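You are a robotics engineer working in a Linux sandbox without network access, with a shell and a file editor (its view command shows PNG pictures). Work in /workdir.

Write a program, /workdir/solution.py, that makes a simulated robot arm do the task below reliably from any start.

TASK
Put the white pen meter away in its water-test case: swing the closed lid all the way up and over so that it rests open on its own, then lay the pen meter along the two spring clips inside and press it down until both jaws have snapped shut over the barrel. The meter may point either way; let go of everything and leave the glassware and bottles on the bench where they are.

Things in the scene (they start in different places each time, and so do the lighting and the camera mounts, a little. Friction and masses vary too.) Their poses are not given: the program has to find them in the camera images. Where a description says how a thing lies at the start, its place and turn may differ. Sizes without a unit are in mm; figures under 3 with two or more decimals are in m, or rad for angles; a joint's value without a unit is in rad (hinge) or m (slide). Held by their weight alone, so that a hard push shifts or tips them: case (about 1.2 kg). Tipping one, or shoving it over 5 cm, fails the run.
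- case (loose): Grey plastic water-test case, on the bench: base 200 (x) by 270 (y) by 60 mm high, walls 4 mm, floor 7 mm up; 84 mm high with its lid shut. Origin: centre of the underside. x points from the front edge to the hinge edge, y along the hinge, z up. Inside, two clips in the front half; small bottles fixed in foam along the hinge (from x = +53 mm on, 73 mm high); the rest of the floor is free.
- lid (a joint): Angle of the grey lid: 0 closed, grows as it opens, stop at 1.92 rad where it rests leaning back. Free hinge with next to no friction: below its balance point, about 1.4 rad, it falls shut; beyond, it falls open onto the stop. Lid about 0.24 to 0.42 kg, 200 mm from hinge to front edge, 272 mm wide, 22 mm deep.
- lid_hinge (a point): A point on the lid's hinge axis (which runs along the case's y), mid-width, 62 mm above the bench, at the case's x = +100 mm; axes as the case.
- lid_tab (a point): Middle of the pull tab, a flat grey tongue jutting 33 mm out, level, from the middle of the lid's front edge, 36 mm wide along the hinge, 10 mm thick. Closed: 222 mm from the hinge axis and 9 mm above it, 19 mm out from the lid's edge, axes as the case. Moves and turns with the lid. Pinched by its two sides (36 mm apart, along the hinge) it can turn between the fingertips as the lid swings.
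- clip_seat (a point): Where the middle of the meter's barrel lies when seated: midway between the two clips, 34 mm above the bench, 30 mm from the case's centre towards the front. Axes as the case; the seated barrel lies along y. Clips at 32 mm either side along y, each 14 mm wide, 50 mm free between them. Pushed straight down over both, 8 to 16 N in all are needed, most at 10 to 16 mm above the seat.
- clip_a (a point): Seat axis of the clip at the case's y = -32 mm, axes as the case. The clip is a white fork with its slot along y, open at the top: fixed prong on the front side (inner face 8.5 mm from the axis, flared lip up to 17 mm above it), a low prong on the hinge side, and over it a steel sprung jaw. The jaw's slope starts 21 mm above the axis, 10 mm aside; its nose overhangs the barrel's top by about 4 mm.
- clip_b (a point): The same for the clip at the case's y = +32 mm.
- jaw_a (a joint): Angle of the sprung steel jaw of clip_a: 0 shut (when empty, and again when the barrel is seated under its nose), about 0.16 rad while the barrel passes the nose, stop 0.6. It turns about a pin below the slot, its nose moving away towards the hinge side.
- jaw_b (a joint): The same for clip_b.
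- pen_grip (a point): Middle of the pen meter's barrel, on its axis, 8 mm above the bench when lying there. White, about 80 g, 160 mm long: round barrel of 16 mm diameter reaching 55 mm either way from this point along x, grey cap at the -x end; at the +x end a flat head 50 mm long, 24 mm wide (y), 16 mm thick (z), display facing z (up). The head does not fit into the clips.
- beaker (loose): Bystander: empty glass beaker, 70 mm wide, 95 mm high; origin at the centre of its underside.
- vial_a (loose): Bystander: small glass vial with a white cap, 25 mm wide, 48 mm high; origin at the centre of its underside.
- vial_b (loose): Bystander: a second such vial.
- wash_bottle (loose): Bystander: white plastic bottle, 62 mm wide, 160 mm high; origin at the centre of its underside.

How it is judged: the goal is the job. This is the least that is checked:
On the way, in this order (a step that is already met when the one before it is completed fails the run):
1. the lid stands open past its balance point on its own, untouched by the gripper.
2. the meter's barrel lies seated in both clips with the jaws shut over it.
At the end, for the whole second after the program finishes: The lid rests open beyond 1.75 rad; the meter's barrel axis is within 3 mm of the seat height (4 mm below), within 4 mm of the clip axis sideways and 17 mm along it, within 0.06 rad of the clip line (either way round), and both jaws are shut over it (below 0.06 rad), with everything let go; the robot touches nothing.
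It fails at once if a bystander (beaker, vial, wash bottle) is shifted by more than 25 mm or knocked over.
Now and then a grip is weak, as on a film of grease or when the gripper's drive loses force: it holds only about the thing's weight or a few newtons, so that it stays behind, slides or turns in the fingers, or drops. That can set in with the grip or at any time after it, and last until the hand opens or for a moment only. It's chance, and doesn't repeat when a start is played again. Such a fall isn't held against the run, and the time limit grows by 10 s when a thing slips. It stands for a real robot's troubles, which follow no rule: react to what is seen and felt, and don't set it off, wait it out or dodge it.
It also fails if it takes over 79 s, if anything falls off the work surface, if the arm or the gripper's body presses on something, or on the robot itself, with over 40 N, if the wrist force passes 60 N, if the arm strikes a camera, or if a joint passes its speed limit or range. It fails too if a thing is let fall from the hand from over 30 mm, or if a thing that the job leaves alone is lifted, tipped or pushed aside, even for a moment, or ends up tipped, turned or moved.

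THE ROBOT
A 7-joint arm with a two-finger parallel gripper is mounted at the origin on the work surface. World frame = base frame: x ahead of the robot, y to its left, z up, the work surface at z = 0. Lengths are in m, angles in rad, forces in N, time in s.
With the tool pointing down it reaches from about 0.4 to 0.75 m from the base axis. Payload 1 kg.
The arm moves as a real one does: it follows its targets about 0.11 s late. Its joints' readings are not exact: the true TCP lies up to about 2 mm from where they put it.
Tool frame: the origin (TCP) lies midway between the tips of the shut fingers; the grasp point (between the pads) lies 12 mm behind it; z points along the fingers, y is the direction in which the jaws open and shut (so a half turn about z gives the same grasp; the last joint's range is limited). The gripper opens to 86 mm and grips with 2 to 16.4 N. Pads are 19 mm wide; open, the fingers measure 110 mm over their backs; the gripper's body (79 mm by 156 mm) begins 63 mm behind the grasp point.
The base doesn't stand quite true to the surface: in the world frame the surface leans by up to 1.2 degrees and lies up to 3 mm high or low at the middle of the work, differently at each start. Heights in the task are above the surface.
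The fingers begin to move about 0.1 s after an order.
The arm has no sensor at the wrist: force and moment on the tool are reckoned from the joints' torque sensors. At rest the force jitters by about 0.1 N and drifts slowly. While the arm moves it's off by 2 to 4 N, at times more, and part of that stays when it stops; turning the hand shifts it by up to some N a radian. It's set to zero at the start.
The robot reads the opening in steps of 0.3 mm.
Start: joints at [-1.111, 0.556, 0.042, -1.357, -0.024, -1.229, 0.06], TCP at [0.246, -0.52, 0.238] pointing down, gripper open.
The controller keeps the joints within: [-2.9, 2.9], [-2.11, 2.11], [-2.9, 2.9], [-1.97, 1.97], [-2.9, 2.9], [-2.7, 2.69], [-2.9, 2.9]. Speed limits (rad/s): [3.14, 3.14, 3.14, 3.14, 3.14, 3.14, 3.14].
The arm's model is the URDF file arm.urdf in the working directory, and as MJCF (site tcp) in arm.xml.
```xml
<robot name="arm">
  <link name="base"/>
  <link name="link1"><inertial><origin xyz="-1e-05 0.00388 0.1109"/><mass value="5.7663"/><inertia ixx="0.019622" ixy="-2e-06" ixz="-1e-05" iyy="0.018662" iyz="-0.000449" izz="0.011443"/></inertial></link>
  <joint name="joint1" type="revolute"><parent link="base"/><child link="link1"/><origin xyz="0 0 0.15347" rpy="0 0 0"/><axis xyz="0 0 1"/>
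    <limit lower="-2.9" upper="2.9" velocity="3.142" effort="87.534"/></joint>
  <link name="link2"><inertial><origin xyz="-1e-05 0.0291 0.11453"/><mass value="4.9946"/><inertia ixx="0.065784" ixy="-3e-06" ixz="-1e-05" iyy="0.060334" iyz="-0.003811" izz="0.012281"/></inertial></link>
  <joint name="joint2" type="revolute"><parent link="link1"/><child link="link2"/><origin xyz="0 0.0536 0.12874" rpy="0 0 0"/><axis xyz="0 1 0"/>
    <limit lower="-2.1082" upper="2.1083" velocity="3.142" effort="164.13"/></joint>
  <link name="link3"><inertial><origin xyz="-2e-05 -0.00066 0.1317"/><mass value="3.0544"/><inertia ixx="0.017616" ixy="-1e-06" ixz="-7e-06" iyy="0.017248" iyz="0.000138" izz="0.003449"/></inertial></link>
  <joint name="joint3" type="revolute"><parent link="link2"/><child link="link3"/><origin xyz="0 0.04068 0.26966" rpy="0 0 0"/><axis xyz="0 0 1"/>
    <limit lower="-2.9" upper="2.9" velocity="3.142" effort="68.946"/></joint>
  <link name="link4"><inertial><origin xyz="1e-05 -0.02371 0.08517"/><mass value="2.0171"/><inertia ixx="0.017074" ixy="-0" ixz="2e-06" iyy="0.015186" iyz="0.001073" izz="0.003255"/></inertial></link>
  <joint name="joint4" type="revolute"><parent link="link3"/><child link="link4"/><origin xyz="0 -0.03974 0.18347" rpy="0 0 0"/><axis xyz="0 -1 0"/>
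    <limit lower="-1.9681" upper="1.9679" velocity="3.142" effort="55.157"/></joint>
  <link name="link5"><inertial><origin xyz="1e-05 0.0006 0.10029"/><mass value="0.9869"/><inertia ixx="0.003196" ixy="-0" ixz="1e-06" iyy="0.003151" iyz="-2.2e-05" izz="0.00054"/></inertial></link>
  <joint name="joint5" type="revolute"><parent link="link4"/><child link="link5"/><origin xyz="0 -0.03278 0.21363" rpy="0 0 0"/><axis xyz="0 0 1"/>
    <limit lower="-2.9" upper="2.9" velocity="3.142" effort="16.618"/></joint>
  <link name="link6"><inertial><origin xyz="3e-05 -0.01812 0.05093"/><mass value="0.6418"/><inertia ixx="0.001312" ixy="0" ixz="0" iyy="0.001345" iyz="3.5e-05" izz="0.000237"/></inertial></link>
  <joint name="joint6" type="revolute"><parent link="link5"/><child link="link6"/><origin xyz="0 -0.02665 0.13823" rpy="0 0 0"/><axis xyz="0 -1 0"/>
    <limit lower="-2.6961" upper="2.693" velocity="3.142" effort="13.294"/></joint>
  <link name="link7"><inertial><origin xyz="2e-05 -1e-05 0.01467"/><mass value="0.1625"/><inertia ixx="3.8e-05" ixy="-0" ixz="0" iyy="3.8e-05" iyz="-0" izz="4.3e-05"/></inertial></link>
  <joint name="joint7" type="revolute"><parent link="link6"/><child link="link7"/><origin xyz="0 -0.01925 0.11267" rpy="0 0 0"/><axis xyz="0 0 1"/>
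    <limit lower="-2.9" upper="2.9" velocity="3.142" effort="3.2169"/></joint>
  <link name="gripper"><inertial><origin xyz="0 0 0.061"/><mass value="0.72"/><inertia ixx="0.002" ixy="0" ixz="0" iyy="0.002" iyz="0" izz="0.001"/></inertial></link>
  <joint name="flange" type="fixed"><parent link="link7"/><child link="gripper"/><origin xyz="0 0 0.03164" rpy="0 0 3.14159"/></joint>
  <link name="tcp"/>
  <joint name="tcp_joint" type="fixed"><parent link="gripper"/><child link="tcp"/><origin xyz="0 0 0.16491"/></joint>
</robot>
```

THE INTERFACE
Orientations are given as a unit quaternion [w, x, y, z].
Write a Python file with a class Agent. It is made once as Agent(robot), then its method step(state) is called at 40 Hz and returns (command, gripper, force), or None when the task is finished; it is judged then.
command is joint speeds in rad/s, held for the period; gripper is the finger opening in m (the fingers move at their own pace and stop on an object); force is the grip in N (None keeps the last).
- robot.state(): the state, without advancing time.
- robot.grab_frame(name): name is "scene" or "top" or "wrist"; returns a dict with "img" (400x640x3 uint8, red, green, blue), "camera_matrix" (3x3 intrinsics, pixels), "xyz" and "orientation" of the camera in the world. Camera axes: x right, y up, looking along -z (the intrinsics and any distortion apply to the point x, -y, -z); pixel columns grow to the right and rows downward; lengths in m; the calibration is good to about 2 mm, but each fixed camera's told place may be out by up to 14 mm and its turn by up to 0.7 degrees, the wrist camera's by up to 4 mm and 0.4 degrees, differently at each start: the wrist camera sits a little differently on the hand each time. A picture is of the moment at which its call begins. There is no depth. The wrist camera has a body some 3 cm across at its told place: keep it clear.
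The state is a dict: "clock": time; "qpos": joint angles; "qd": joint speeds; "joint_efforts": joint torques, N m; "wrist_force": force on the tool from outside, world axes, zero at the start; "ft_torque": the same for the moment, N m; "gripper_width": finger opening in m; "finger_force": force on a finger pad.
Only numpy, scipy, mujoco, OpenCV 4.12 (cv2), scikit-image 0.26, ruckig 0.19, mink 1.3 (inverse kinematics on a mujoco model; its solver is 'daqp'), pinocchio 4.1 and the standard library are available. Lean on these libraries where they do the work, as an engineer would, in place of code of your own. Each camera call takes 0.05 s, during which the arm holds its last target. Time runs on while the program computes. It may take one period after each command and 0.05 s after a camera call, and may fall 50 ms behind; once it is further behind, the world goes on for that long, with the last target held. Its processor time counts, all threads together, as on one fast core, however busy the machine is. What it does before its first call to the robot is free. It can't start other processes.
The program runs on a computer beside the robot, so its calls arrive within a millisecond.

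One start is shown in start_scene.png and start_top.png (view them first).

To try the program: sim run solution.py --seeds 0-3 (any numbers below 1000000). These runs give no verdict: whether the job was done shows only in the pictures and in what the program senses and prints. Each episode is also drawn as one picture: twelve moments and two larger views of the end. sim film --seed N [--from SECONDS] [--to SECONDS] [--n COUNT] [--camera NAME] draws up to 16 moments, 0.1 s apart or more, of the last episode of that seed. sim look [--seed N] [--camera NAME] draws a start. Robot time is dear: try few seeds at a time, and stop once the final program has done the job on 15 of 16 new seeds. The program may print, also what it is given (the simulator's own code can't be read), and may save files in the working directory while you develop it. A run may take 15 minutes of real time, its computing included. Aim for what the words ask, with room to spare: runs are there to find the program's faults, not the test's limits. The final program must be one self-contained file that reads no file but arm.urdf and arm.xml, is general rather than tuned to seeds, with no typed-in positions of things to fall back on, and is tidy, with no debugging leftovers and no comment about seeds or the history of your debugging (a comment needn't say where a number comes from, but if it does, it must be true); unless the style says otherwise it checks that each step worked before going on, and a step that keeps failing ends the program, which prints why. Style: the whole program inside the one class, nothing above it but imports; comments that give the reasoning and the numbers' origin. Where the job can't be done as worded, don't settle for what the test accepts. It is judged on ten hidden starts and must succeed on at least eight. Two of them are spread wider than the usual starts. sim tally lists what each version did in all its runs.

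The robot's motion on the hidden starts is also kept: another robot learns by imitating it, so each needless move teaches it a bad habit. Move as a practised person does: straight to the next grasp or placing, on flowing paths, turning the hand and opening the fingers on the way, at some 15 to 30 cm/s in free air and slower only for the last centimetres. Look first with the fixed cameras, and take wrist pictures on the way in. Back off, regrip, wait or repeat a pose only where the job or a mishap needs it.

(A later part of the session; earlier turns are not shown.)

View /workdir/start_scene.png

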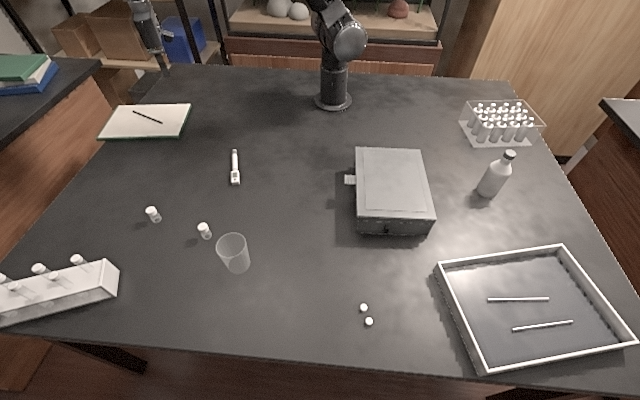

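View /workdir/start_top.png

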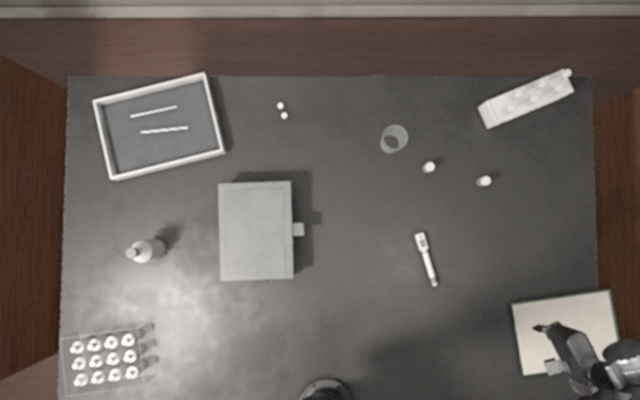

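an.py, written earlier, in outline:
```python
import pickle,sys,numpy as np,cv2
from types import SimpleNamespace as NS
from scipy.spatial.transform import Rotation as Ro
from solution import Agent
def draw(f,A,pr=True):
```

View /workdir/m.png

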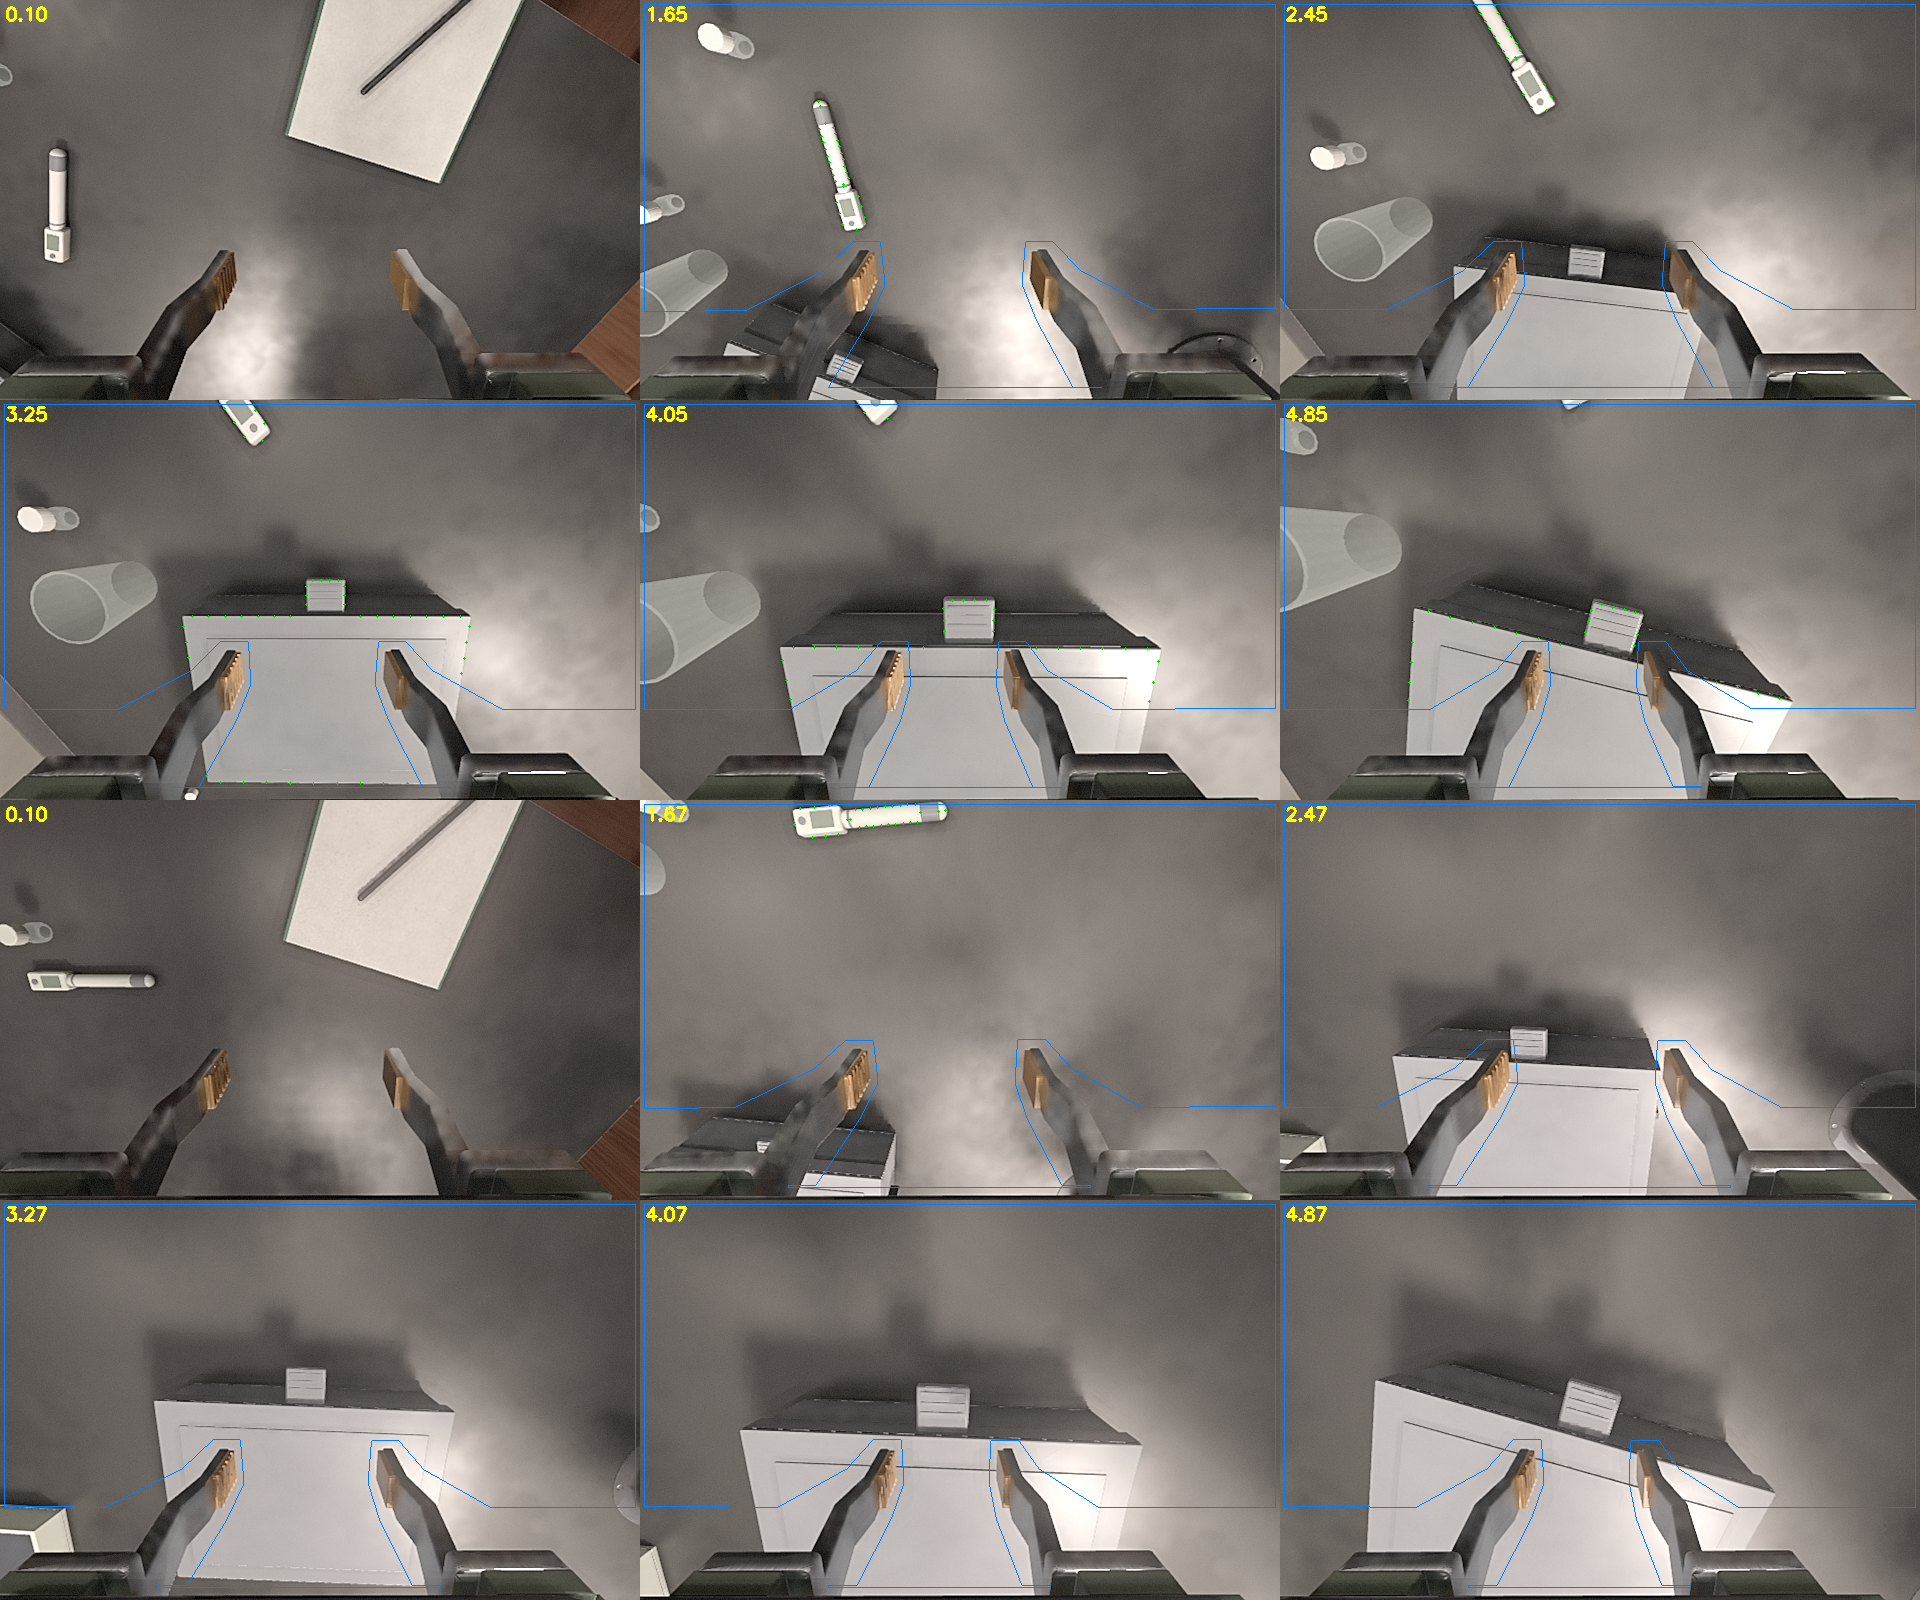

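```bash
cd /workdir; cat > t9.py <<'E'
import pickle,glob,time
from an import *
from scipy.optimize import least_squares
np.set_printoptions(precision=2)
for fn in sorted(glob.glob('data/p_*')):
    log,fr=pickle.load(open(fn,'rb'));x=pickle.load(open(fn.replace('p_','x_'),'rb'));A=Agent(None);rows=[]
    for n,st,f in fr[2:]:
        A.sense(st);Rt=A.hand.R
        v=NS(R=Ro.from_rotvec(Rt@x[9:12]).as_matrix()@Ro.from_quat(f['orientation'],scalar_first=True).as_matrix()*[1,-1,-1],p=f['xyz']+Rt@x[6:9],K=f['camera_matrix'],rgb=f['img'],free=np.ones((400,640),np.uint8))
        e=A.pad_edges();seen,nr,found,vis=A.find_edges(v,A.hand,e,3);u=A.trace(v,A.hand,e)[0]
        print('%.1f'%(st['gripper_width']*1e3),np.where(found,((seen-u)*nr).sum(1),np.nan))
    print(nr.T)
E
python t9.py
```

```text
85.6 [  nan  0.25  0.25   nan  1.    1.25   nan -0.5   1.    1.    0.75  0.5   0.25  0.25  0.   -0.25 -1.5  -1.  ]
85.6 [ 0.5   0.25  0.25  1.    1.    1.    1.25 -0.75  1.    0.75  0.75  0.5   1.5   1.    1.    1.25 -2.5  -1.25]
85.6 [ 0.5   0.5   1.    1.    1.25  1.25  1.25  0.25  0.75   nan  0.75  0.5  -1.   -1.   -1.   -1.   -2.5  -1.25]
85.6 [ 0.5   0.5   0.75  1.    1.25  1.25  1.25  0.25  1.    0.75  0.5   0.25 -1.   -1.   -1.   -1.   -2.5  -0.25]
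85.6 [-0.25  0.25  0.    0.75  1.    1.25  1.25 -2.5   1.    0.25  0.5   0.25  1.   -1.    1.    0.75 -1.5  -1.  ]
85.6 [ 0.5   0.5   0.75  1.    1.    1.    1.25  0.5   1.    2.    0.75  1.5   1.    1.25  0.75  0.75 -1.5  -1.  ]
78.2 [ 0.25  0.25  0.75  1.    1.    1.    1.    0.25  0.75   nan  0.25  0.   -1.    1.25  1.    1.   -1.5  -1.  ]
55.9 [ 0.5   0.    0.5   0.75  0.75  0.75  1.    0.25  0.75   nan  0.25 -0.25 -1.   -1.   -1.   -1.    1.75 -1.  ]
55.9 [ 0.5   0.    0.5   0.75  0.5   0.75  1.    0.25  2.5    nan  0.   -0.25 -0.75 -0.75 -1.   -1.    1.75 -1.  ]
55.9 [ 0.5   0.    0.5   0.5   0.75  0.75  1.    1.    0.75   nan  0.25 -0.25 -1.   -1.   -1.    2.    1.75   nan]
55.9 [ 0.25  0.    0.5   0.75  0.75 -1.25  1.     nan   nan  2.    1.25 -1.25  1.    1.25  1.25  1.75 -1.25 -1.  ]
55.9 [ 0.25  0.    0.25  0.75  0.75  0.75  1.   -0.75  0.75  1.    0.5   0.    0.75  1.25  0.75  0.75 -0.25 -1.  ]
55.9 [-0.5   0.    0.25  0.25  0.5   0.25  0.5  -0.75  0.75  1.    0.5   0.75  0.25  1.    0.5   2.75 -1.25 -1.  ]
55.9 [-0.5   0.    0.25  0.25  0.5   0.25  0.5  -0.75  0.75  1.    0.5   0.75  0.    0.25  0.25  0.25 -1.25 -1.  ]
48.8 [-0.25 -0.5  -0.25  0.    0.    0.    0.25 -0.75  0.75  0.5   0.    0.25  0.    0.    0.    0.   -1.25  0.  ]
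36.0 [-0.5  -0.25  0.   -0.25 -0.25 -0.25 -0.25 -0.75  0.75  0.    0.25  0.5   0.    0.    0.    0.   -1.25  0.  ]
36.0 [-0.5  -0.25  0.   -0.25  0.   -0.25 -0.25 -0.75  0.75  0.    0.25  0.5  -0.25 -0.25 -0.25  0.   -1.25  0.  ]
36.0 [ 1.5  -0.25  0.    0.    0.     nan  1.75 -0.75  0.5   0.    0.25  0.5  -0.25  0.    0.   -0.25 -1.25  0.  ]
36.0 [ 1.5  -0.25  0.   -0.25 -0.25 -0.25  0.    0.    0.75  0.25  0.25  0.5  -0.25  0.25  0.    0.   -1.25  0.  ]
34.7 [ 1.75  0.    0.25  0.   -0.25  0.   -0.25  0.    0.5   0.25  0.5  -0.25 -0.5  -0.5  -0.5   0.75 -1.25  0.  ]
15.9 [ 0.75  1.75  2.    2.    1.5   0.25 -0.25  1.    0.5   0.25  0.25 -0.5    nan  2.5  -0.25  0.   -2.25  0.25]
[[ 1.    1.    1.    1.    1.    1.    1.    0.    0.01 -1.   -1.   -1.   -0.99 -0.99 -0.99 -0.99  0.    0.01]
 [ 0.02  0.02  0.02 -0.06 -0.06 -0.06 -0.06 -1.   -1.    0.01  0.01  0.01 -0.11 -0.11 -0.11 -0.11 -1.   -1.  ]]
85.6 [-0.25  0.5   0.25  1.    1.    1.    1.    1.75  1.5   2.75  2.    1.    1.5  -1.   -1.    1.5  -2.75 -1.25]
85.6 [-0.25  0.25  0.25  0.75  1.    0.75   nan -0.25  0.75  1.25  1.    1.5   0.25  0.5  -1.5   1.25 -2.   -1.25]
85.6 [-0.25  0.25  0.    0.75  1.    0.75  1.    0.    0.75  1.    1.    0.75  0.75 -1.   -1.   -1.   -2.75 -1.25]
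85.6 [ 0.5   0.25  0.75  1.    1.    1.    1.    0.    0.75  1.    0.75  0.75 -1.   -1.   -1.25 -1.     nan -1.25]
85.6 [ 0.5   0.25  0.25  1.    1.    1.    1.   -0.25  0.75 -2.5   1.25  0.75  1.    0.75  0.75  0.75 -1.     nan]
85.6 [ 0.    0.25  0.25  1.    1.    1.    1.    0.    0.75  1.25  1.    0.75  0.75  0.75  1.    0.75 -1.75 -2.  ]
78.2 [ 0.25  0.    0.5   0.75  1.    1.    1.   -0.25  0.75  1.    0.75  0.75  0.75  1.    1.    0.5  -1.75 -2.  ]
55.9 [ 0.25  0.    0.25  0.5   0.5   0.5   0.75 -0.5   0.25   nan   nan   nan  1.    1.    0.75  1.25 -1.5  -1.75]
55.9 [ 2.5   0.    0.5   0.5   0.5   0.5   0.75 -0.5   0.5    nan   nan   nan  1.    1.    1.    1.25 -1.5  -1.75]
55.9 [ 2.5   0.    0.25  0.5   0.5   0.5   0.5  -0.5   2.25   nan   nan   nan  1.25  1.25  1.25  1.75 -1.5  -1.75]
55.9 [ 0.25  0.    0.25  0.75  0.25  0.5   0.5  -0.5    nan  2.25  0.75  0.25  1.25  1.25  1.    1.25 -1.5  -1.75]
55.9 [-0.5   0.    0.25  0.5   0.5   0.5   0.5  -1.5   0.5   1.25  0.75  0.25  0.75  0.75  0.75  0.75 -1.5  -1.75]
55.9 [-0.5  -0.25  0.25  0.    0.25 -1.5    nan -0.5   0.5   1.25  0.75  1.    0.25  0.25  0.25  0.5  -1.5  -1.75]
55.9 [-0.5  -0.25 -0.5   0.    0.    0.    0.   -0.5   0.5   1.25  0.75  1.    0.25  0.25  0.25  0.25 -1.5  -1.75]
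48.8 [-1.   -0.75 -0.25 -0.25 -0.25 -0.25 -0.25 -0.5   0.5   0.75  0.5   0.75  0.    0.    0.    0.25 -1.5  -1.75]
36.0 [ 1.5   2.75   nan  0.    0.   -0.5  -0.5  -0.75  1.25  0.5   0.5   0.75  0.    0.    0.25  0.   -1.25 -0.75]
36.0 [ 1.25  2.75   nan -0.5  -0.25  2.25 -0.75 -0.5   0.25  0.5   0.75  0.5   0.    0.    0.    0.25 -1.25 -0.75]
36.0 [ 1.5   2.75   nan   nan -0.25 -0.75 -0.5   0.25  0.25  1.25  0.5   0.75  0.25  0.    0.    0.   -1.5  -0.75]
36.0 [ 1.5   2.5   0.   -0.25   nan  2.25  1.5  -0.75  0.25  1.25  0.5   0.75  0.5   0.    0.    0.25 -1.5  -0.75]
34.7 [ 1.5   2.     nan   nan  2.5   1.75  1.   -0.75  0.25  0.5   0.75  1.   -0.25  0.   -0.25  1.   -1.25 -0.75]
15.9 [ 2.75  0.75  1.    1.    0.75  0.75  0.75 -0.75  0.    0.5   2.75  0.    0.25   nan  2.25  1.25 -1.25 -0.5 ]
[[ 1.    1.    1.    1.    1.    1.    1.    0.01  0.01 -1.   -1.   -1.   -0.99 -0.99 -0.99 -0.99  0.01  0.01]
 [ 0.02  0.02  0.02 -0.01 -0.01 -0.01 -0.01 -1.   -1.    0.02  0.02  0.02 -0.16 -0.16 -0.16 -0.16 -1.   -1.  ]]
```

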